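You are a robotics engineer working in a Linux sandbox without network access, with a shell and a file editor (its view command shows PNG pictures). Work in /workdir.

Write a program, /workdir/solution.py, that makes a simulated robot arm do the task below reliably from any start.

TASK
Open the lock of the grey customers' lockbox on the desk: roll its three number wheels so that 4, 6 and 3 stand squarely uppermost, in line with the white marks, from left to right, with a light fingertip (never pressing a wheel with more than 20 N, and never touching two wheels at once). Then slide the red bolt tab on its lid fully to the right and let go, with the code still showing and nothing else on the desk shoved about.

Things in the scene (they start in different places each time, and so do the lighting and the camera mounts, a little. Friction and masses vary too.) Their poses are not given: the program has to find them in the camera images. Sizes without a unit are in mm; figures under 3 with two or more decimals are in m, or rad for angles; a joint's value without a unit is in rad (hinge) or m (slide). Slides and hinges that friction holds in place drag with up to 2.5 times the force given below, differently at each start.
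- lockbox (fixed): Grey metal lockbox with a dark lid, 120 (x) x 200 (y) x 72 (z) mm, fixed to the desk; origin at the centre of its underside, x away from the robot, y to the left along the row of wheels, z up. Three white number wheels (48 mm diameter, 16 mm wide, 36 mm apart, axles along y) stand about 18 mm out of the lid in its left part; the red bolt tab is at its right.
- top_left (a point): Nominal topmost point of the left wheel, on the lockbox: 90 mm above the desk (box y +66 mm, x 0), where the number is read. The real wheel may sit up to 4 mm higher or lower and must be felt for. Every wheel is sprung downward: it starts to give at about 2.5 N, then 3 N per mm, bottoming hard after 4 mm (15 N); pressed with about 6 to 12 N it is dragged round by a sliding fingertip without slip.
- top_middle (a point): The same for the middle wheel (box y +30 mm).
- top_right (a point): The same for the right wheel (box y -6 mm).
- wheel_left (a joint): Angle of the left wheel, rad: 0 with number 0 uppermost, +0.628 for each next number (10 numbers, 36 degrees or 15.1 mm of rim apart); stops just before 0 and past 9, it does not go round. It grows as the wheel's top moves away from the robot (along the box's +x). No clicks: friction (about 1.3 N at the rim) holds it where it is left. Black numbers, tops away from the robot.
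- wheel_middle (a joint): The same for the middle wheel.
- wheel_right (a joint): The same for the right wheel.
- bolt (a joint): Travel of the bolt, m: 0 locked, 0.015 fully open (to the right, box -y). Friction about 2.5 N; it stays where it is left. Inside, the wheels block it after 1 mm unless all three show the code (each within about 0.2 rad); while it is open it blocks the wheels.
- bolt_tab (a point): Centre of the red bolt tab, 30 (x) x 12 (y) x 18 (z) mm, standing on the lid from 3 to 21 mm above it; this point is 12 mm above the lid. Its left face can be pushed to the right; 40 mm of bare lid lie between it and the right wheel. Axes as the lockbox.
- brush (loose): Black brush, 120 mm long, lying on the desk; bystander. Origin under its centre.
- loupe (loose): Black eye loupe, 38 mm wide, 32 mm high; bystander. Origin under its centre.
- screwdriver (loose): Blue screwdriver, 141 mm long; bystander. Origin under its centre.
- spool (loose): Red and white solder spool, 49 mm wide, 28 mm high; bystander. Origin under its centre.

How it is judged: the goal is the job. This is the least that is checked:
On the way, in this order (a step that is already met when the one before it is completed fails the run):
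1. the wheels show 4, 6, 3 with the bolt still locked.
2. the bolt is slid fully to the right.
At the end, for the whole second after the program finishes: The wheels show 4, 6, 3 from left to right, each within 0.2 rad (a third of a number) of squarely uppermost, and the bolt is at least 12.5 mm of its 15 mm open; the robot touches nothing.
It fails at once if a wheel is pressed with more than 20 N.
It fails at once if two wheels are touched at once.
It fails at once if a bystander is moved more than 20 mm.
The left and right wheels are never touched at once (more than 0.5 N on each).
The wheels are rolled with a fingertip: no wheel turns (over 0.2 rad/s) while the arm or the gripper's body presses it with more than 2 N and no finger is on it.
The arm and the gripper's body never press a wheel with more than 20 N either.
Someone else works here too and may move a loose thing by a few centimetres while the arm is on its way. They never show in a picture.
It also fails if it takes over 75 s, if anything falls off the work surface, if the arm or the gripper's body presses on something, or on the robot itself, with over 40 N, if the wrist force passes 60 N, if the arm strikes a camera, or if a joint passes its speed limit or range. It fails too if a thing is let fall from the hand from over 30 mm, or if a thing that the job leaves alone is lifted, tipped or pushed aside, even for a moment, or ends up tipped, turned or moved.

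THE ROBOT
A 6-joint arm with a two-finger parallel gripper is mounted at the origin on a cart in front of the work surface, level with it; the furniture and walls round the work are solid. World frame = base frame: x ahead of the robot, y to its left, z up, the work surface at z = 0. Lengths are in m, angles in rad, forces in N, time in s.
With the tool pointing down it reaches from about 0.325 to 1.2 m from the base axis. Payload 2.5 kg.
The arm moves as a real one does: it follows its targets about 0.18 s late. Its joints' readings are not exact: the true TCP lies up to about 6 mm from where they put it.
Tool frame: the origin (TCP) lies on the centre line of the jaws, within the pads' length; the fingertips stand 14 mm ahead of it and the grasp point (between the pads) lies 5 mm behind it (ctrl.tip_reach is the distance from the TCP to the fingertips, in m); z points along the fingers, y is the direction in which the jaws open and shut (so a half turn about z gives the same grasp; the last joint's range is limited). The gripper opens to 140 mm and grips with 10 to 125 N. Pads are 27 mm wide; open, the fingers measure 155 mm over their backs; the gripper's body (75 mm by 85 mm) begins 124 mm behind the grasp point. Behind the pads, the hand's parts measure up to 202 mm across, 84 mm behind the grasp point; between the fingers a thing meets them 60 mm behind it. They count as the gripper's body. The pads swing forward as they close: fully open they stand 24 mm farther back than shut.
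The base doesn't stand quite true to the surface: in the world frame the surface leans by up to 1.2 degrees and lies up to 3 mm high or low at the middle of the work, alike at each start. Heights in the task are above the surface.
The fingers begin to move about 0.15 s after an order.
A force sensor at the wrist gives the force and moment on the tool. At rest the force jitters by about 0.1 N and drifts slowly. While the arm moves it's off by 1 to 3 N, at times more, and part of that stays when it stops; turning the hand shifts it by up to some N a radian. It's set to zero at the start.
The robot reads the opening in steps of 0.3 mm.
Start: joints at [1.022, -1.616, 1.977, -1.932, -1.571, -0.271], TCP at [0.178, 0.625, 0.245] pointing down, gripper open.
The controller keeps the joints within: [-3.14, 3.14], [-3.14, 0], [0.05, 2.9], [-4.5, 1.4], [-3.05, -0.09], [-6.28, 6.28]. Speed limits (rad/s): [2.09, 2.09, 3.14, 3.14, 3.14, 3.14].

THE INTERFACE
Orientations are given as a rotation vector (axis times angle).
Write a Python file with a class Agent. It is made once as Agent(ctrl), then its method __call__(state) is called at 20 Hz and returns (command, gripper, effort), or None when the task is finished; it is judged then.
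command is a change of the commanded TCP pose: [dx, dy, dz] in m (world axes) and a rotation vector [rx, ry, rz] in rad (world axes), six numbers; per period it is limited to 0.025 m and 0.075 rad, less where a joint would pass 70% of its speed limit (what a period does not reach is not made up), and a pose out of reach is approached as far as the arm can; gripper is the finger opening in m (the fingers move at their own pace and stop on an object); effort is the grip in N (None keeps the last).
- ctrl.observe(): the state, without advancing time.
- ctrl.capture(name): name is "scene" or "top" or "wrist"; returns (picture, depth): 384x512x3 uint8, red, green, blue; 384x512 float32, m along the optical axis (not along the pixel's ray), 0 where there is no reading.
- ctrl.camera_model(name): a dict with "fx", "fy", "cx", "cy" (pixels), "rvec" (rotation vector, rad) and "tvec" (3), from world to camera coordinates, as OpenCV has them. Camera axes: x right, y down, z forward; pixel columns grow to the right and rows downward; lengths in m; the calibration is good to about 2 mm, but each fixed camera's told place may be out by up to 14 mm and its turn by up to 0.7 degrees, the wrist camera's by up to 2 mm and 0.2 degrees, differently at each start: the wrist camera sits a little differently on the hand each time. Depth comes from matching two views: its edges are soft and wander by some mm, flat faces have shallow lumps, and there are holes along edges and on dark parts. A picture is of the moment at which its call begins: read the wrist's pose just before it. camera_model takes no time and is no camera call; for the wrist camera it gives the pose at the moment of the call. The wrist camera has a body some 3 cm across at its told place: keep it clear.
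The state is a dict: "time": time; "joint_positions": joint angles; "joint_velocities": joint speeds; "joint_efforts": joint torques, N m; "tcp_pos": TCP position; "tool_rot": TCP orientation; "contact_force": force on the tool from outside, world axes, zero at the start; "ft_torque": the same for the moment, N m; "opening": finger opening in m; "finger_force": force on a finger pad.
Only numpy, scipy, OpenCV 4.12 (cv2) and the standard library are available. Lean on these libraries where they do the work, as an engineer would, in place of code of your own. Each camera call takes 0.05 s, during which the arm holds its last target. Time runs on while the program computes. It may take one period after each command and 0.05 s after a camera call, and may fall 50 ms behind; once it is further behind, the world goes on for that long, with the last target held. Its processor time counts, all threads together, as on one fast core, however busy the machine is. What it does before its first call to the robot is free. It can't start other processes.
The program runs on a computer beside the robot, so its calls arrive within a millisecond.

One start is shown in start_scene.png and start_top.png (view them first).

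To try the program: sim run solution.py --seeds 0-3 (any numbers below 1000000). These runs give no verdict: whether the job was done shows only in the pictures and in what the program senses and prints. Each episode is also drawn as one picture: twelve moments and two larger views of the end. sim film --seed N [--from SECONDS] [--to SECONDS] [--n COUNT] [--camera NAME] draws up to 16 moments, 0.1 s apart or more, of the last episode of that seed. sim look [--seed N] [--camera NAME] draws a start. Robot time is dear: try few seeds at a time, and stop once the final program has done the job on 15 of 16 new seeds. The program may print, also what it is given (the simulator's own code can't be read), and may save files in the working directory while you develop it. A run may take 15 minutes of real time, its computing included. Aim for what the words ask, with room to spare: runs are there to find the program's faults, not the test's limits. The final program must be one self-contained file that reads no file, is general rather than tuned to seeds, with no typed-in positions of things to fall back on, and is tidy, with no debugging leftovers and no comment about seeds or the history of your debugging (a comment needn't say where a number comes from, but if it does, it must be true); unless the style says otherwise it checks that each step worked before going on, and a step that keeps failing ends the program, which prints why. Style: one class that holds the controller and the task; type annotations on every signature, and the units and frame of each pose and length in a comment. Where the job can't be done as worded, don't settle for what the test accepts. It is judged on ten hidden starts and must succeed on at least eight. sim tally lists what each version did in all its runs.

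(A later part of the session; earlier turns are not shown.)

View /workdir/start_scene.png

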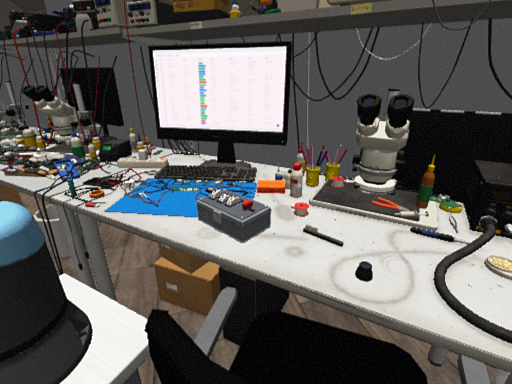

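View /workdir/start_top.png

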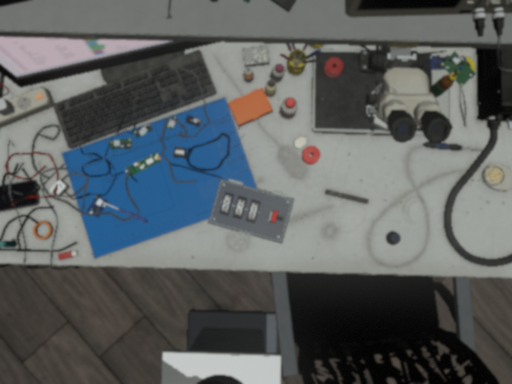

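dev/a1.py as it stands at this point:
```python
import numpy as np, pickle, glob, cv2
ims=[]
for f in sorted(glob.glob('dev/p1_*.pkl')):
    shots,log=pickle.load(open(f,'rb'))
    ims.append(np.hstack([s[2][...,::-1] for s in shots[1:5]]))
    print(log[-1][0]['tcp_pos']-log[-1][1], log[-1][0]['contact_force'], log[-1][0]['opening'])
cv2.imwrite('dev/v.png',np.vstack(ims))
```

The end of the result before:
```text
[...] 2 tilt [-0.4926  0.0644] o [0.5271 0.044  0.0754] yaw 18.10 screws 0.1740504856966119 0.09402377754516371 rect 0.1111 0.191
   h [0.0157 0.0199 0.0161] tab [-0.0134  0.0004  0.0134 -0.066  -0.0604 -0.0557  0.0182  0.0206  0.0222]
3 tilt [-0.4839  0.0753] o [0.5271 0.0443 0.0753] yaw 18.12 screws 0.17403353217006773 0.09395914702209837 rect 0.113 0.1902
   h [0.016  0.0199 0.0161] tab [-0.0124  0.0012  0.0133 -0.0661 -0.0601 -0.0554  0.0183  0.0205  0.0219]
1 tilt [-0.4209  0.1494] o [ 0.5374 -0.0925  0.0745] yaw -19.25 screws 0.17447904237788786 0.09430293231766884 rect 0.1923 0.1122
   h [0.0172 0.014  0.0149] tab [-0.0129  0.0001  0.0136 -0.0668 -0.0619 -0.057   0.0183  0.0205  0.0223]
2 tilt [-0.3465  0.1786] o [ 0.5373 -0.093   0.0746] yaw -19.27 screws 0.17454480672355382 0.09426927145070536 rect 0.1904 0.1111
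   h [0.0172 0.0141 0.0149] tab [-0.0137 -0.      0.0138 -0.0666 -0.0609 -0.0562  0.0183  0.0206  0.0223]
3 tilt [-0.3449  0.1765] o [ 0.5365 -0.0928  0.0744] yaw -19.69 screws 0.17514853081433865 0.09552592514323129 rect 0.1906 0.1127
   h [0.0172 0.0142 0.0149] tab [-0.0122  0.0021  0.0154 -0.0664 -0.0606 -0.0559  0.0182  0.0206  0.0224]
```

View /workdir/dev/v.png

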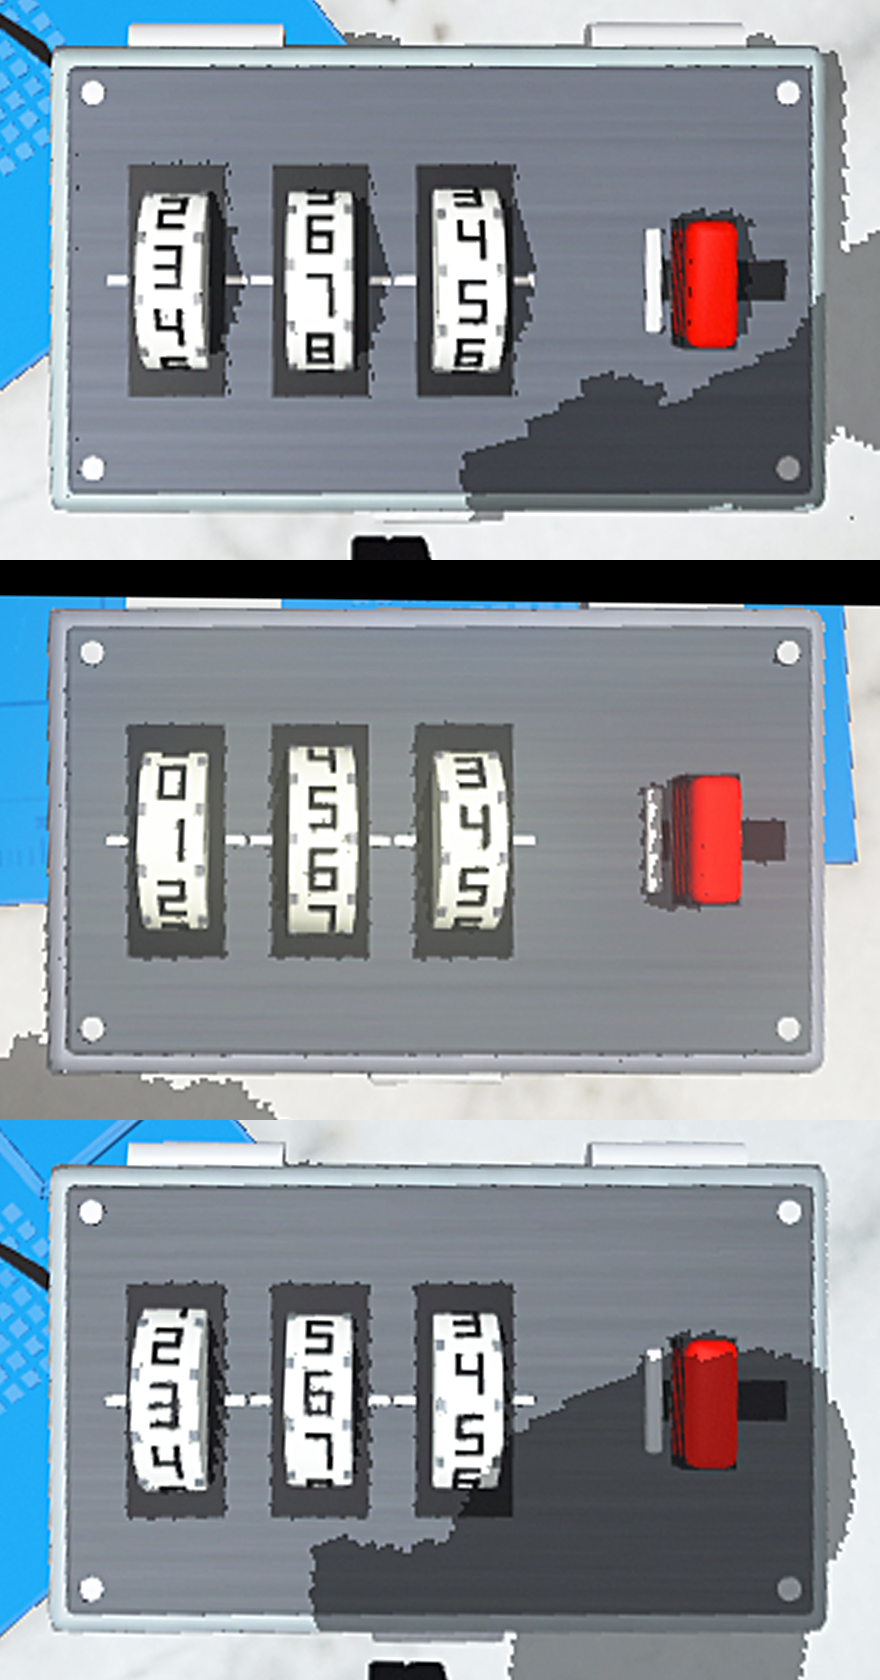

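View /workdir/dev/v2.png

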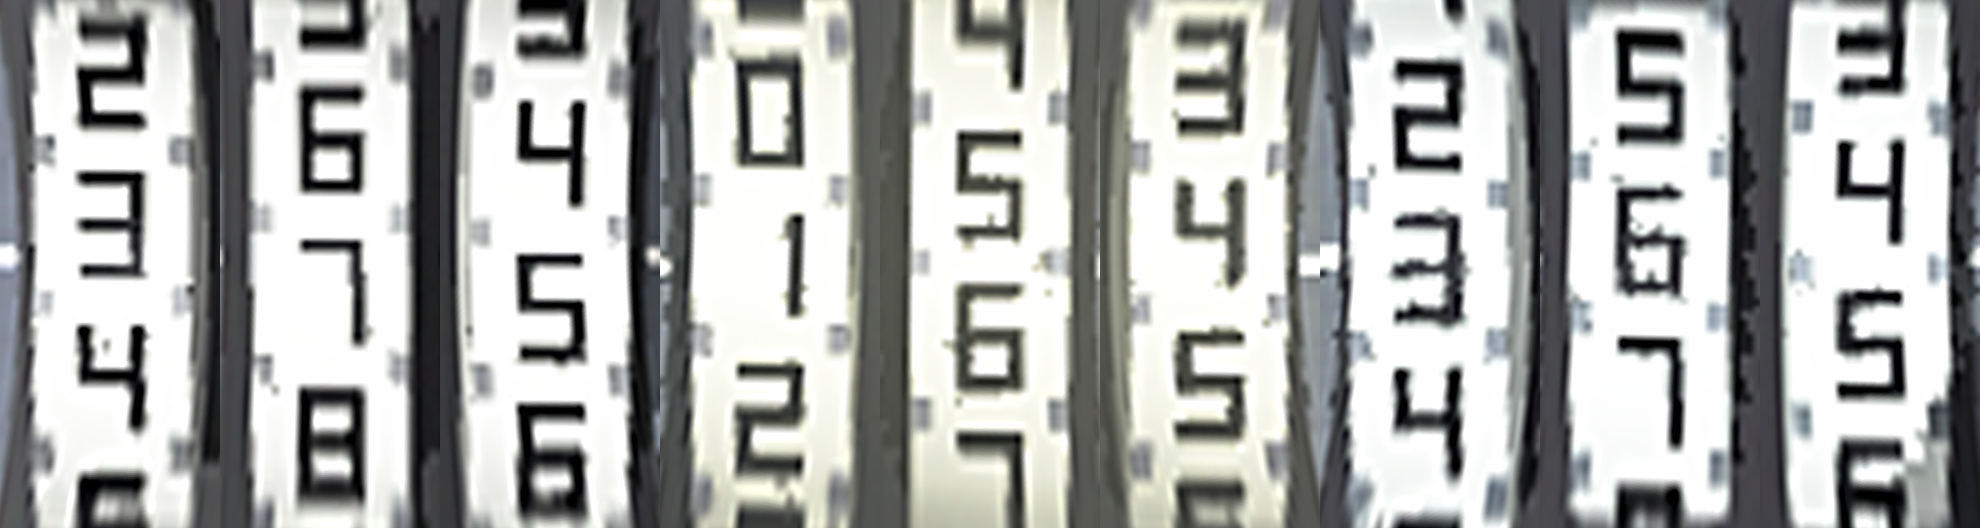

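```bash
cd /workdir && cat > solution.py <<'E'
"""Dial 4-6-3 on the lockbox with the shut fingertips, then push its bolt open.

The top camera finds the box roughly. The wrist camera then fixes the lid's pose from
its four screws and reads each wheel's angle by matching the unrolled rim against a
drawing of the numbers. The wheels are rolled in short strokes at a regulated force and
read again, and the bolt is pushed to its stop and checked in a last picture.

Units: m, rad, N, s. Frames:
  world  the robot's base frame.
  lid    origin at the centre of the lid's top face, axes as the lockbox's
         (x away from the robot, y left along the row of wheels, z up).
"""
from collections.abc import Generator
from typing import Any

import cv2
import numpy as np
from scipy.spatial.transform import Rotation

Array = np.ndarray
Steps = Generator[Array, None, None]  # yields one six-number command per period

PERIOD = 0.05  # s

# The lockbox.
CODE = (4, 6, 3)
WHEEL_NAMES = ("left", "middle", "right")
BOX_SIZE = (0.120, 0.200)  # m, along lid x and y
BOX_HEIGHT = 0.072  # m above the desk
SCREWS = np.array([[1, 1], [1, -1], [-1, -1], [-1, 1]]) * [0.047, 0.087]  # m, lid x and y
SCREW_RADIUS = 0.003  # m
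WHEEL_Y = (0.066, 0.030, -0.006)  # m, lid y
WHEEL_RADIUS = 0.024  # m
NUMBER_PITCH = 2 * np.pi / 10  # rad
TAB_LOCKED_Y = -0.060  # m, lid y of the tab's centre with the bolt locked
TAB_HALF_WIDTH = 0.006  # m, along lid y
TAB_TOP = 0.021  # m, lid z
BOLT_TRAVEL = 0.015  # m, along lid -y

# The seven-segment numbers.
NUMBERS = ("abcdef", "bc", "abdeg", "abcdg", "bcfg", "acdfg", "acdefg", "abc", "abcdefg", "abcdfg")
SEGMENTS = {  # both ends as (right, down), in half sizes of a number
    "a": ((-1, -1), (1, -1)), "b": ((1, -1), (1, 0)), "c": ((1, 0), (1, 1)),
    "d": ((-1, 1), (1, 1)), "e": ((-1, 0), (-1, 1)), "f": ((-1, -1), (-1, 0)),
    "g": ((-1, 0), (1, 0)),
}
NUMBER_HALF_SIZE = (0.0027, 0.0046)  # m, across and along the rim, to the lines' centres
LINE_WIDTH = 0.0013  # m

# Rectified pictures.
NUMBER_ROWS = 60  # pixels from one number to the next
PIXEL = WHEEL_RADIUS * NUMBER_PITCH / NUMBER_ROWS  # m
READ_ROWS = 78  # pixels of rim read on either side of a wheel's top
READ_COLUMNS = 18  # pixels read on either side of a wheel's middle

# Fingertip positions.
SURVEY_TIP = np.array([-0.060, 0.0, 0.150])  # m, lid frame: whole box in view from a rough pose
READ_TIP = np.array([-0.060, 0.015, 0.045])  # m, lid frame: camera nearly over the axles
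TRAVEL_Z = 0.034  # m, lid z that clears the wheels and the tab
APPROACH_GAP = 0.006  # m above a wheel's top as the camera sees it
RETURN_LIFT = 0.006  # m above the pressed height, between strokes
MAX_STROKE = 0.021  # m along lid x; keeps the wheel's top under the 27 mm wide tip
TIP_HALF_THICKNESS = 0.007  # m, of the shut fingers along lid y
PUSH_Z = 0.009  # m, lid z while pushing the tab

# Forces and tolerances.
GRIP = 30.0  # N, holds the fingers shut
PRESS_FORCE = 9.0  # N
PRESS_LIMIT = 15.0  # N, at which a stroke is given up
PRESS_GAIN = 0.0008  # m/s per N of force error
BOLT_STOP_FORCE = 12.0  # N, well above the bolt's friction
BUMP_FORCE = 10.0  # N, where no contact is expected
ANGLE_GOAL = 0.06  # rad: a wheel further off than this is rolled again
ANGLE_GOOD = 0.12  # rad: near enough when rounds or time run out
BOLT_GOOD = 0.0138  # m of travel, as the camera sees it
ROUNDS = 5  # of rolling the wheels and reading them
TRIES = 3  # of any other step
LAST_ROUND_TIME = 58.0  # s: no polishing of good wheels after this
LAST_STROKE_TIME = 70.0  # s


class Agent:
    """Runs the task as a generator that yields one command per control period."""

    def __init__(self, ctrl: Any) -> None:
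        self.ctrl = ctrl
        self.state: dict[str, Any] = {}
        self.target_pos = np.zeros(3)  # m, commanded TCP, world frame
        self.target_rot = Rotation.identity()  # commanded tool orientation, world frame
        self.force_zero = np.zeros(3)  # N, world axes
        self.lid_pos = np.zeros(3)  # m, lid origin, world frame
        self.lid_rot = np.eye(3)  # lid axes to world axes
        self.wheel_tops = np.zeros(3)  # m, lid z as seen
        self.wheel_angles = np.zeros(3)  # rad, as the wheels' joints count them
        self.bolt_travel = 0.0  # m
        self.pressed_z: dict[int, float] = {}  # m, lid z of the tip at PRESS_FORCE, by wheel
        self.rim_drawing = self._draw_rim()
        self.steps = self._run()

    def __call__(self, state: dict[str, Any]) -> tuple[Array, float, float] | None:
        self.state = state
        command = next(self.steps, None)
        return None if command is None else (command, 0.0, GRIP)

    # ------------------------------------------------------------------ task

    def _run(self) -> Steps:
        """The whole job. A step that keeps failing raises RuntimeError and ends it."""
        self._adopt_measured_pose()
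        try:
            yield from self._find_box()
            yield from self._open_lock()
            print(f"Lock open: wheels read {self._shown()}, bolt {self.bolt_travel * 1000:.1f} mm.")
        except RuntimeError as error:
            print(f"Stopped: {error}.")
            if self.pressed_z or self._tip()[2] < TRAVEL_Z:
                yield from self._rise()
                yield from self._settle()

    def _find_box(self) -> Steps:
        """Find the box from above, go to it, and refine its pose with the wrist camera."""
        for _ in range(TRIES):
            if self._locate_from_top():
                break
        else:
            raise RuntimeError("the top camera shows no lockbox")
        yield from self._move(SURVEY_TIP, speed=0.42)
        yield from self._settle()
        self._adopt_measured_pose()
        for _ in range(TRIES):
            if self._locate_lid(self._capture("wrist")):
                break
        else:
            raise RuntimeError("the wrist camera cannot make out the lockbox's lid")
        yield from self._look()

    def _open_lock(self) -> Steps:
        """Dial the code, push the bolt, and check both in a fresh picture."""
        for _ in range(TRIES):
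            if self.bolt_travel < 0.003:  # an open bolt blocks the wheels
                yield from self._dial_code()
            yield from self._push_bolt()
            yield from self._look()
            if self.bolt_travel >= BOLT_GOOD:
                if np.abs(self._wheel_errors()).max() > 0.2:
                    raise RuntimeError(f"the bolt is open but the wheels read {self._shown()}")
                return
        raise RuntimeError(f"the bolt stays at {self.bolt_travel * 1000:.1f} mm, "
                           f"with the wheels reading {self._shown()}")

    def _dial_code(self) -> Steps:
        """Roll the wheels that are off and read them again, until the code shows."""
        for _ in range(ROUNDS):
            errors = self._wheel_errors()
            tolerance = ANGLE_GOAL if self.state["time"] < LAST_ROUND_TIME else ANGLE_GOOD
            wrong = np.flatnonzero(np.abs(errors) > tolerance)
            if not len(wrong):
                return
            for wheel in wrong:
                yield from self._roll(int(wheel), errors[wheel])
            yield from self._look()
        if np.abs(self._wheel_errors()).max() > ANGLE_GOOD:
            raise RuntimeError(f"the wheels still read {self._shown()} after {ROUNDS} rounds")

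    def _roll(self, wheel: int, angle: float) -> Steps:
        """Turn one wheel by angle (rad) in equal strokes centred on its top."""
        strokes = int(np.ceil(abs(angle) * WHEEL_RADIUS / MAX_STROKE))
        half = angle * WHEEL_RADIUS / strokes / 2  # m along lid x, signed
        y = WHEEL_Y[wheel]
        yield from self._move([-half, y, TRAVEL_Z])
        for _ in range(strokes):
            if self.state["time"] > LAST_STROKE_TIME:
                raise RuntimeError("time ran out while rolling the wheels")
            if wheel in self.pressed_z:
                hover_z = self.pressed_z[wheel] + RETURN_LIFT
            else:
                hover_z = self.wheel_tops[wheel] + APPROACH_GAP
            yield from self._move([-half, y, hover_z])
            yield from self._settle()
            yield from self._zero_force()
            yield from self._press(wheel)
            yield from self._drag(wheel, half)
            yield from self._move([half, y, self.pressed_z[wheel] + RETURN_LIFT])
            yield from self._hold(0.1)
        yield from self._rise()

    def _press(self, wheel: int) -> Steps:
        """Feel down onto a wheel until it carries PRESS_FORCE, and remember that height."""
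        x, y, _ = self._tip()
        if wheel in self.pressed_z:
            yield from self._move([x, y, self.pressed_z[wheel] + 0.0005])
            yield from self._hold(0.2)
        steady = 0
        for _ in range(round(4.0 / PERIOD)):
            steady = steady + 1 if abs(self._force()[2] - PRESS_FORCE) < 1.5 else 0
            if steady >= 2:
                self.pressed_z[wheel] = self._tip()[2]
                return
            if self._tip()[2] < self.wheel_tops[wheel] - 0.010:
                break
            yield self._pressing_step(wheel, x)
        raise RuntimeError(f"no steady touch on the {WHEEL_NAMES[wheel]} wheel")

    def _drag(self, wheel: int, end_x: float) -> Steps:
        """Slide the pressing fingertip to end_x (m, lid x) and let the arm catch up."""
        start_x = self._tip()[0]
        for share in self._profile(abs(end_x - start_x), speed=0.05):
            yield self._pressing_step(wheel, start_x + share * (end_x - start_x))
        for _ in range(round(0.25 / PERIOD)):
            yield self._pressing_step(wheel, end_x)

    def _pressing_step(self, wheel: int, x: float) -> Array:
        """One command to x (m, lid x) over a wheel, giving way in z to hold PRESS_FORCE."""
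        force = self._force()[2]
        if force > PRESS_LIMIT:
            raise RuntimeError(f"{force:.0f} N on the {WHEEL_NAMES[wheel]} wheel is too much")
        sink = PRESS_GAIN * min(PRESS_FORCE - force, PRESS_FORCE) * PERIOD  # m
        return self._tip_step([x, WHEEL_Y[wheel], self._tip()[2] - sink])

    def _push_bolt(self) -> Steps:
        """Lower the fingers between the right wheel and the tab, and push it until it stops."""
        locked_y = TAB_LOCKED_Y + TAB_HALF_WIDTH + TIP_HALF_THICKNESS  # m, lid y at first touch
        start_y = locked_y - self.bolt_travel + 0.008
        yield from self._move([0.0, start_y, TRAVEL_Z])
        yield from self._settle()
        yield from self._zero_force()
        yield from self._move([0.0, start_y, PUSH_Z], speed=0.05, guarded=True)
        yield from self._settle()
        yield from self._zero_force()
        y = start_y
        while y > locked_y - BOLT_TRAVEL - 0.008 and self._force()[1] < BOLT_STOP_FORCE:
            y -= 0.008 * PERIOD
            yield self._tip_step([0.0, y, PUSH_Z])
        yield from self._move([0.0, y + 0.010, PUSH_Z])
        yield from self._rise()

    def _look(self) -> Steps:
        """Go to the reading position and measure the lid's pose, the wheels and the bolt."""
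        for attempt in range(TRIES):
            yield from self._move(READ_TIP + attempt * np.array([-0.004, -0.008, 0.012]))
            yield from self._settle()
            view = self._capture("wrist")
            if self._locate_lid(view) and self._read_lock(view):
                return
        raise RuntimeError("the wheels and the bolt cannot be read")

    def _wheel_errors(self) -> Array:
        """The angle (rad) that each wheel has yet to turn."""
        return np.array(CODE) * NUMBER_PITCH - self.wheel_angles

    def _shown(self) -> str:
        """The last reading of the wheels, in numbers."""
        return ", ".join(f"{angle / NUMBER_PITCH:.2f}" for angle in self.wheel_angles)

    # ---------------------------------------------------------------- motion

    def _adopt_measured_pose(self) -> None:
        """Take the resting arm's measured pose as the commanded one."""
        self.target_pos = np.array(self.state["tcp_pos"])
        self.target_rot = Rotation.from_rotvec(self.state["tool_rot"])

    def _tip(self) -> Array:
        """The commanded fingertip position (m, lid frame)."""
        tip = self.target_pos + self.target_rot.apply([0.0, 0.0, self.ctrl.tip_reach])
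        return (tip - self.lid_pos) @ self.lid_rot

    def _force(self) -> Array:
        """The force on the tool since it was last zeroed (N, lid axes)."""
        return (self.state["contact_force"] - self.force_zero) @ self.lid_rot

    def _zero_force(self) -> Steps:
        """Take the present force reading as zero; the tool must be at rest and free."""
        first = np.array(self.state["contact_force"])
        yield from self._hold(PERIOD)
        self.force_zero = (first + self.state["contact_force"]) / 2

    def _tip_step(self, tip: Array | list[float], rot: Rotation | None = None) -> Array:
        """The command that puts the fingertip at tip (m, lid frame), turned to rot (world)."""
        rot = self.target_rot if rot is None else rot
        pos = self.lid_pos + self.lid_rot @ tip - rot.apply([0.0, 0.0, self.ctrl.tip_reach])
        command = np.r_[pos - self.target_pos, (rot * self.target_rot.inv()).as_rotvec()]
        self.target_pos, self.target_rot = pos, rot
        return command

    @staticmethod
    def _profile(distance: float, speed: float) -> Array:
        """Shares of a smooth move of distance (m), one per period, peaking below speed (m/s)."""
        duration = max(np.pi / 2 * distance / speed, np.sqrt(distance / 0.1), 0.2)  # s
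        periods = int(np.ceil(duration / PERIOD))
        return (1 - np.cos(np.pi * np.arange(1, periods + 1) / periods)) / 2

    def _move(self, tip: Array | list[float], speed: float = 0.2, guarded: bool = False) -> Steps:
        """Move the fingertip straight to tip (m, lid frame), tool square to the lid."""
        start, start_rot = self._tip(), self.target_rot
        square = Rotation.from_matrix(self.lid_rot @ np.diag([1.0, -1.0, -1.0]))
        turn = (square * start_rot.inv()).as_rotvec()  # rad, world axes
        distance = max(np.linalg.norm(tip - start), 0.35 * np.linalg.norm(turn))
        if distance < 1e-4:
            return
        for share in self._profile(distance, speed):
            if guarded and np.linalg.norm(self._force()) > BUMP_FORCE:
                raise RuntimeError("the fingers met something unexpected")
            rot = Rotation.from_rotvec(share * turn) * start_rot
            yield self._tip_step(start + share * (tip - start), rot)

    def _rise(self) -> Steps:
        """Lift the fingertip straight up, clear of the wheels and the tab."""
        x, y, z = self._tip()
        if z < TRAVEL_Z:
            yield from self._move([x, y, TRAVEL_Z])

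    def _hold(self, duration: float) -> Steps:
        """Keep the target for duration (s)."""
        for _ in range(round(duration / PERIOD)):
            yield np.zeros(6)

    def _settle(self) -> Steps:
        """Wait, for a second at most, until the arm has reached its target."""
        for _ in range(round(1.0 / PERIOD)):
            yield np.zeros(6)
            if np.linalg.norm(self.state["tcp_pos"] - self.target_pos) < 0.00015:
                return

    # ---------------------------------------------------------------- vision

    def _capture(self, name: str) -> dict[str, Any]:
        """A camera's model with its picture and a point (m, world frame) for each pixel."""
        view = dict(self.ctrl.camera_model(name))
        picture, depth = self.ctrl.capture(name)
        rot = Rotation.from_rotvec(view["rvec"]).as_matrix()  # world axes to camera axes
        rows, columns = np.indices(depth.shape)
        rays = np.dstack([(columns - view["cx"]) / view["fx"], (rows - view["cy"]) / view["fy"],
                          np.ones(depth.shape)])
        points = (rays * depth[..., None] - view["tvec"]) @ rot
        points[depth <= 0] = np.nan
        return view | {"rot": rot, "picture": picture, "points": points}

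    def _sample(self, view: dict[str, Any], points: Array) -> Array:
        """The colours that a view shows at a grid of points (m, lid frame)."""
        seen = (points @ self.lid_rot.T + self.lid_pos) @ view["rot"].T + view["tvec"]
        pixels = seen[..., :2] / seen[..., 2:] * [view["fx"], view["fy"]] + [view["cx"], view["cy"]]
        return cv2.remap(view["picture"], pixels.astype(np.float32), None,
                         cv2.INTER_LINEAR).astype(np.float32)

    @staticmethod
    def _fit_plane(points: Array, bands: tuple[float, ...]) -> Array:
        """(a, b, c) of the plane z = a x + b y + c that most points (m, world frame) lie on."""
        terms = np.c_[points[:, :2], np.ones(len(points))]
        plane = np.array([0.0, 0.0, np.median(points[:, 2])])
        for band in bands:
            near = np.abs(terms @ plane - points[:, 2]) < band
            plane = np.linalg.lstsq(terms[near], points[near, 2], rcond=None)[0]
        return plane

    @staticmethod
    def _box_outline(points: Array, mask: Array) -> tuple[Array, Array, float] | None:
        """The patch of mask that has the box's size: its points, centre (m, world) and yaw."""
        mask = cv2.morphologyEx(mask.astype(np.uint8), cv2.MORPH_CLOSE, np.ones((3, 3)))
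        mask = cv2.morphologyEx(mask, cv2.MORPH_OPEN, np.ones((5, 5)))
        count, labels, stats, _ = cv2.connectedComponentsWithStats(mask)
        best, least_misfit = None, 0.045  # m, summed over both sides
        for label in range(1, count):
            if stats[label, cv2.CC_STAT_AREA] < 1500:
                continue
            patch = points[(labels == label) & np.isfinite(points[..., 2])]
            centre, sides, degrees = cv2.minAreaRect(patch[:, :2].astype(np.float32))
            misfit = np.abs(np.sort(sides) - BOX_SIZE).sum()
            if misfit < least_misfit:
                yaw = np.radians(degrees + (90 if sides[0] > sides[1] else 0))  # of the short side
                yaw = (yaw + np.pi / 2) % np.pi - np.pi / 2
                best, least_misfit = (patch, np.array(centre), yaw), misfit
        return best

    def _set_lid(self, plane: Array, centre: Array, yaw: float) -> None:
        """Set the lid frame on a plane from its centre (m, world x and y) and yaw (rad)."""
        heading = np.array([np.cos(yaw), np.sin(yaw)])
        x_axis = np.r_[heading, heading @ plane[:2]]
        z_axis = np.r_[-plane[:2], 1.0]
        axes = np.c_[x_axis, np.cross(z_axis, x_axis), z_axis]
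        self.lid_rot = axes / np.linalg.norm(axes, axis=0)
        self.lid_pos = np.r_[centre, np.r_[centre, 1.0] @ plane]

    def _locate_from_top(self) -> bool:
        """Set a rough lid frame from the top camera's depth; False if no box is seen."""
        points = self._capture("top")["points"]
        sparse = points[::4, ::4]
        desk = self._fit_plane(sparse[np.abs(sparse[..., 2]) < 0.04], (0.02, 0.01, 0.006))
        height = points[..., 2] - points[..., :2] @ desk[:2] - desk[2]  # m above the desk
        outline = self._box_outline(points, np.abs(height - BOX_HEIGHT - 0.005) < 0.03)
        if outline is None:
            return False
        self._set_lid(np.array([0.0, 0.0, BOX_HEIGHT]), outline[1], outline[2])
        return True

    def _locate_lid(self, view: dict[str, Any]) -> bool:
        """Set the lid frame from a wrist view: its plane by depth, the rest by the screws."""
        points = view["points"][::2, ::2]
        outline = self._box_outline(points, np.abs(points[..., 2] - self.lid_pos[2] - 0.005) < 0.02)
        if outline is None:
            return False
        plane = self._fit_plane(outline[0], (0.004, 0.002, 0.0015))
        on_lid = outline[0][np.abs(outline[0] @ np.r_[-plane[:2], 1.0] - plane[2]) < 0.0015]
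        heading = np.array([[np.cos(outline[2]), np.sin(outline[2])],
                            [-np.sin(outline[2]), np.cos(outline[2])]])
        centre = np.percentile(on_lid[:, :2] @ heading.T, [0.5, 99.5], axis=0).mean(axis=0) @ heading
        previous = self.lid_pos, self.lid_rot
        self._set_lid(plane, centre, outline[2])
        found = np.array([self._find_screw(view, screw) for screw in SCREWS])
        # A shadow's edge can displace a screw, so the best three of the four are used.
        fits = [self._fit_pose(np.delete(SCREWS, i, axis=0), np.delete(found, i, axis=0))
                for i in range(len(SCREWS))]
        misfit, shift, turn = min(fits, key=lambda fit: fit[0])
        if misfit > 0.0012:
            self.lid_pos, self.lid_rot = previous
            return False
        self._set_lid(plane, (self.lid_pos + self.lid_rot[:, :2] @ shift)[:2], outline[2] + turn)
        return True

    def _find_screw(self, view: dict[str, Any], near: Array) -> Array:
        """The centre (m, lid x and y) of the white screw head close to near (the same)."""
        offsets = np.arange(-40, 41) * PIXEL
        dx, dy = np.meshgrid(offsets, offsets, indexing="ij")
        grey = self._sample(view, np.dstack([near[0] + dx, near[1] + dy,
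                                             np.full_like(dx, 0.0005)])).mean(axis=2)
        disc = (np.hypot(dx, dy) < SCREW_RADIUS)[22:-22, 22:-22].astype(np.float32)
        scores = cv2.matchTemplate(np.log(grey + 10), cv2.GaussianBlur(disc, (0, 0), 1.5),
                                   cv2.TM_CCOEFF_NORMED)
        return near + (np.array(np.unravel_index(scores.argmax(), scores.shape)) - 22) * PIXEL

    @staticmethod
    def _fit_pose(model: Array, found: Array) -> tuple[float, Array, float]:
        """Largest misfit (m), shift (m) and turn (rad) laying model on found (m, lid x and y)."""
        a, b = model @ [1, 1j], found @ [1, 1j]
        turn = np.angle(np.vdot(a - a.mean(), b - b.mean()))
        shifts = b - a * np.exp(1j * turn)
        shift = shifts.mean()
        return np.abs(shifts - shift).max(), np.array([shift.real, shift.imag]), turn

    def _read_lock(self, view: dict[str, Any]) -> bool:
        """Measure the wheels' heights and angles and the bolt's travel; False if unsure."""
        points = (view["points"] - self.lid_pos) @ self.lid_rot  # m, lid frame
        x, y, z = np.moveaxis(points, 2, 0)
        central = (np.abs(x) < 0.012) & (z > 0.005) & (z < 0.028)
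        for wheel, wheel_y in enumerate(WHEEL_Y):
            rim = central & (np.abs(y - wheel_y) < 0.004)
            if rim.sum() < 50:
                return False
            axle_z = np.median(z[rim] - np.sqrt(WHEEL_RADIUS ** 2 - x[rim] ** 2))
            angle = self._read_wheel(view, wheel_y, axle_z)
            if angle is None:
                return False
            self.wheel_tops[wheel], self.wheel_angles[wheel] = axle_z + WHEEL_RADIUS, angle
        travel = self._read_bolt(view)
        if travel is None:
            return False
        self.bolt_travel = travel
        return True

    def _read_wheel(self, view: dict[str, Any], wheel_y: float, axle_z: float) -> float | None:
        """The angle (rad) of the wheel centred at wheel_y, axle_z (m, lid frame), if clear."""
        tilt, across = np.meshgrid(-np.arange(-READ_ROWS, READ_ROWS + 1) * PIXEL / WHEEL_RADIUS,
                                   -np.arange(-READ_COLUMNS, READ_COLUMNS + 1) * PIXEL,
                                   indexing="ij")
        grey = self._sample(view, np.dstack([WHEEL_RADIUS * np.sin(tilt), wheel_y + across,
                                             axle_z + WHEEL_RADIUS * np.cos(tilt)])).mean(axis=2)
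        white = cv2.morphologyEx(grey, cv2.MORPH_CLOSE, np.ones((13, 13)))  # evens out shadows
        ink = 1 - grey / np.maximum(white, 1.0)
        scores = cv2.matchTemplate(self.rim_drawing, ink, cv2.TM_CCOEFF_NORMED).max(axis=1)
        best = int(scores.argmax())
        apart = np.abs(np.arange(len(scores)) - best)
        rival = scores[np.minimum(apart, len(scores) - apart) > NUMBER_ROWS // 2].max()
        if scores[best] < 0.55 or scores[best] - rival < 0.04:
            return None
        return (best / NUMBER_ROWS - 0.5) * NUMBER_PITCH

    def _read_bolt(self, view: dict[str, Any]) -> float | None:
        """The bolt's travel (m), from the right edge of the red tab's top, if it is seen."""
        travels = np.arange(-0.010, BOLT_TRAVEL + 0.010, PIXEL)
        x, y = np.meshgrid(np.linspace(-0.008, 0.008, 17), TAB_LOCKED_Y - TAB_HALF_WIDTH - travels,
                           indexing="ij")
        colours = self._sample(view, np.dstack([x, y, np.full_like(x, TAB_TOP)]))
        redness = np.median((colours[..., 0] - colours[..., 1]) / (colours[..., 0] + 10), axis=0)
        if redness.max() < 0.3:
            return None
        return float(travels[np.flatnonzero(redness > (redness.max() + redness[-1]) / 2)[-1]])

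    @staticmethod
    def _draw_rim() -> Array:
        """A wheel's unrolled numbers (ink 1, white 0), one turn from half a number before 0.

        It is padded so that a strip of READ_ROWS and READ_COLUMNS can slide over all of it.
        """
        fine = 5  # drawn finer, then shrunk
        rows, columns = NUMBER_ROWS * fine, (2 * READ_COLUMNS + 9) * fine
        tiles = np.zeros((len(NUMBERS), rows, columns), np.float32)
        centre = np.array([columns - 1, rows - 1]) / 2
        half_size, half_line = np.array(NUMBER_HALF_SIZE), LINE_WIDTH / 2
        for tile, segments in zip(tiles, NUMBERS):
            for segment in segments:
                ends = SEGMENTS[segment] * half_size + [[-half_line], [half_line]]  # m
                corners = np.rint(centre + ends / PIXEL * fine).astype(int).tolist()
                cv2.rectangle(tile, corners[0], corners[1], 1.0, cv2.FILLED)
        rim = cv2.resize(np.vstack(tiles), None, fx=1 / fine, fy=1 / fine,
                         interpolation=cv2.INTER_AREA)
        return cv2.GaussianBlur(np.pad(rim, ((READ_ROWS, READ_ROWS), (0, 0)), "wrap"), (0, 0), 1.3)
E
cat > dev/off.py <<'E'
import sys,glob,pickle,time,numpy as np,cv2
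sys.path.insert(0,'/workdir'); import solution as S
np.set_printoptions(precision=4,suppress=True,linewidth=170)
class C:
    tip_reach=.014
    def camera_model(s,n): return s.s[1]
    def capture(s,n): return s.s[2],s.s[3]
mt=cv2.matchTemplate; sc=[]
def m2(a,b,k):
    r=mt(a,b,k)
    if a.shape[0]>300:
        s=r.max(1);b_=s.argmax();d=abs(np.arange(len(s))-b_); sc.append((round(float(s[b_]),2),round(float(s[np.minimum(d,600-d)>30].max()),2),int(r[b_].argmax())))
    return r
cv2.matchTemplate=m2
fp=S.Agent._fit_pose; mf=[]
def f2(a,b):
    r=fp(a,b); mf.append(r[0]*1000); return r
S.Agent._fit_pose=staticmethod(f2)
for f in sorted(glob.glob(sys.argv[1])):
    shots=pickle.load(open(f,'rb'))[0]; c=C(); a=S.Agent(c); c.s=shots[0]
    print(f,a._locate_from_top(),a.lid_pos,np.degrees(np.arctan2(a.lid_rot[1,0],a.lid_rot[0,0])))
    for s in shots[1:5 if 'p1' in f else None]:
        c.s=s; sc.clear(); mf.clear(); t=time.process_time(); v=a._capture('wrist'); ok=a._locate_lid(v); ok2=a._read_lock(v)
        print('  ',ok,ok2,a.lid_pos,'%.2f'%np.degrees(np.arctan2(a.lid_rot[1,0],a.lid_rot[0,0])),np.round(mf,1),a._shown(),a.wheel_tops,'%.1f'%(a.bolt_travel*1e3),sc,'%.2fs'%(time.process_time()-t))
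E
python3 dev/off.py 'dev/p1_*.pkl'
```

```text
dev/p1_1799213098949.pkl True [ 0.5215 -0.0872  0.072 ] -16.164352416992212
   True True [ 0.5107 -0.0877  0.0756] -16.37 [0.4 0.1 0.1 0.4] 3.25, 6.80, 4.72 [0.0151 0.0165 0.0179] 1.3 [(0.91, 0.73, 4), (0.95, 0.8, 4), (0.93, 0.76, 4)] 0.02s
   True True [ 0.5104 -0.0877  0.0753] -16.44 [0.2 0.2 0.2 0.2] 3.25, 6.82, 4.72 [0.0152 0.0167 0.0179] 0.8 [(0.96, 0.74, 4), (0.95, 0.79, 4), (0.97, 0.77, 4)] 0.02s
   True True [ 0.5106 -0.0873  0.0751] -16.33 [0.2 0.2 0.1 0.1] 3.25, 6.80, 4.70 [0.0154 0.0167 0.0179] 0.6 [(0.95, 0.74, 4), (0.94, 0.79, 4), (0.96, 0.76, 4)] 0.02s
   True False [ 0.5107 -0.0871  0.0752] -16.39 [2.1 4.7 4.6 0.2] 3.25, 6.80, 4.70 [0.0151 0.0167 0.0179] 0.6 [(0.94, 0.74, 4)] 0.02s
dev/p1_1799213099115.pkl True [0.516  0.0576 0.072 ] 18.347978591918945
   True True [0.527  0.0441 0.0756] 18.12 [0.2 0.  0.2 0.2] 1.00, 5.52, 4.20 [0.0158 0.0201 0.0161] 24.2 [(0.94, 0.77, 4), (0.96, 0.82, 4), (0.93, 0.75, 4)] 0.02s
   True True [0.5272 0.0439 0.0754] 18.06 [0.  0.1 0.1 0.2] 0.98, 5.50, 4.20 [0.0157 0.0199 0.0162] 19.7 [(0.96, 0.8, 5), (0.95, 0.83, 5), (0.95, 0.76, 5)] 0.02s
   True True [0.5272 0.0444 0.0753] 18.11 [0.1 0.  0.2 0.2] 0.98, 5.50, 4.18 [0.016  0.0199 0.0161] 0.6 [(0.96, 0.8, 4), (0.95, 0.83, 4), (0.94, 0.76, 4)] 0.02s
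   True True [0.5271 0.0444 0.0752] 18.10 [0.6 1.3 1.4 0.2] 0.98, 5.52, 4.20 [0.0159 0.02   0.0162] 0.6 [(0.95, 0.79, 5), (0.93, 0.81, 4), (0.94, 0.75, 5)] 0.02s
dev/p1_1799213100877.pkl True [ 0.5444 -0.0968  0.072 ] -20.626930236816378
   True True [ 0.5374 -0.0923  0.0745] -19.28 [0.4 0.4 0.5 0.4] 2.97, 6.17, 4.47 [0.0172 0.014  0.0149] 1.8 [(0.93, 0.75, 4), (0.92, 0.79, 4), (0.9, 0.73, 3)] 0.02s
   True True [ 0.5372 -0.0931  0.0746] -19.26 [0.3 0.3 0.4 0.4] 2.97, 6.15, 4.47 [0.0172 0.0141 0.0149] 1.1 [(0.95, 0.78, 6), (0.95, 0.81, 5), (0.95, 0.75, 5)] 0.02s
   True True [ 0.5372 -0.0927  0.0744] -19.28 [0.5 0.5 0.4 0.4] 2.97, 6.15, 4.45 [0.0172 0.0143 0.0149] 1.1 [(0.93, 0.76, 5), (0.95, 0.8, 4), (0.92, 0.74, 3)] 0.02s
   True False [ 0.5371 -0.0927  0.0744] -19.26 [1.4 2.1 1.9 0.4] 2.97, 6.15, 4.45 [0.0172 0.0143 0.0149] 1.1 [(0.95, 0.77, 5)] 0.01s
```

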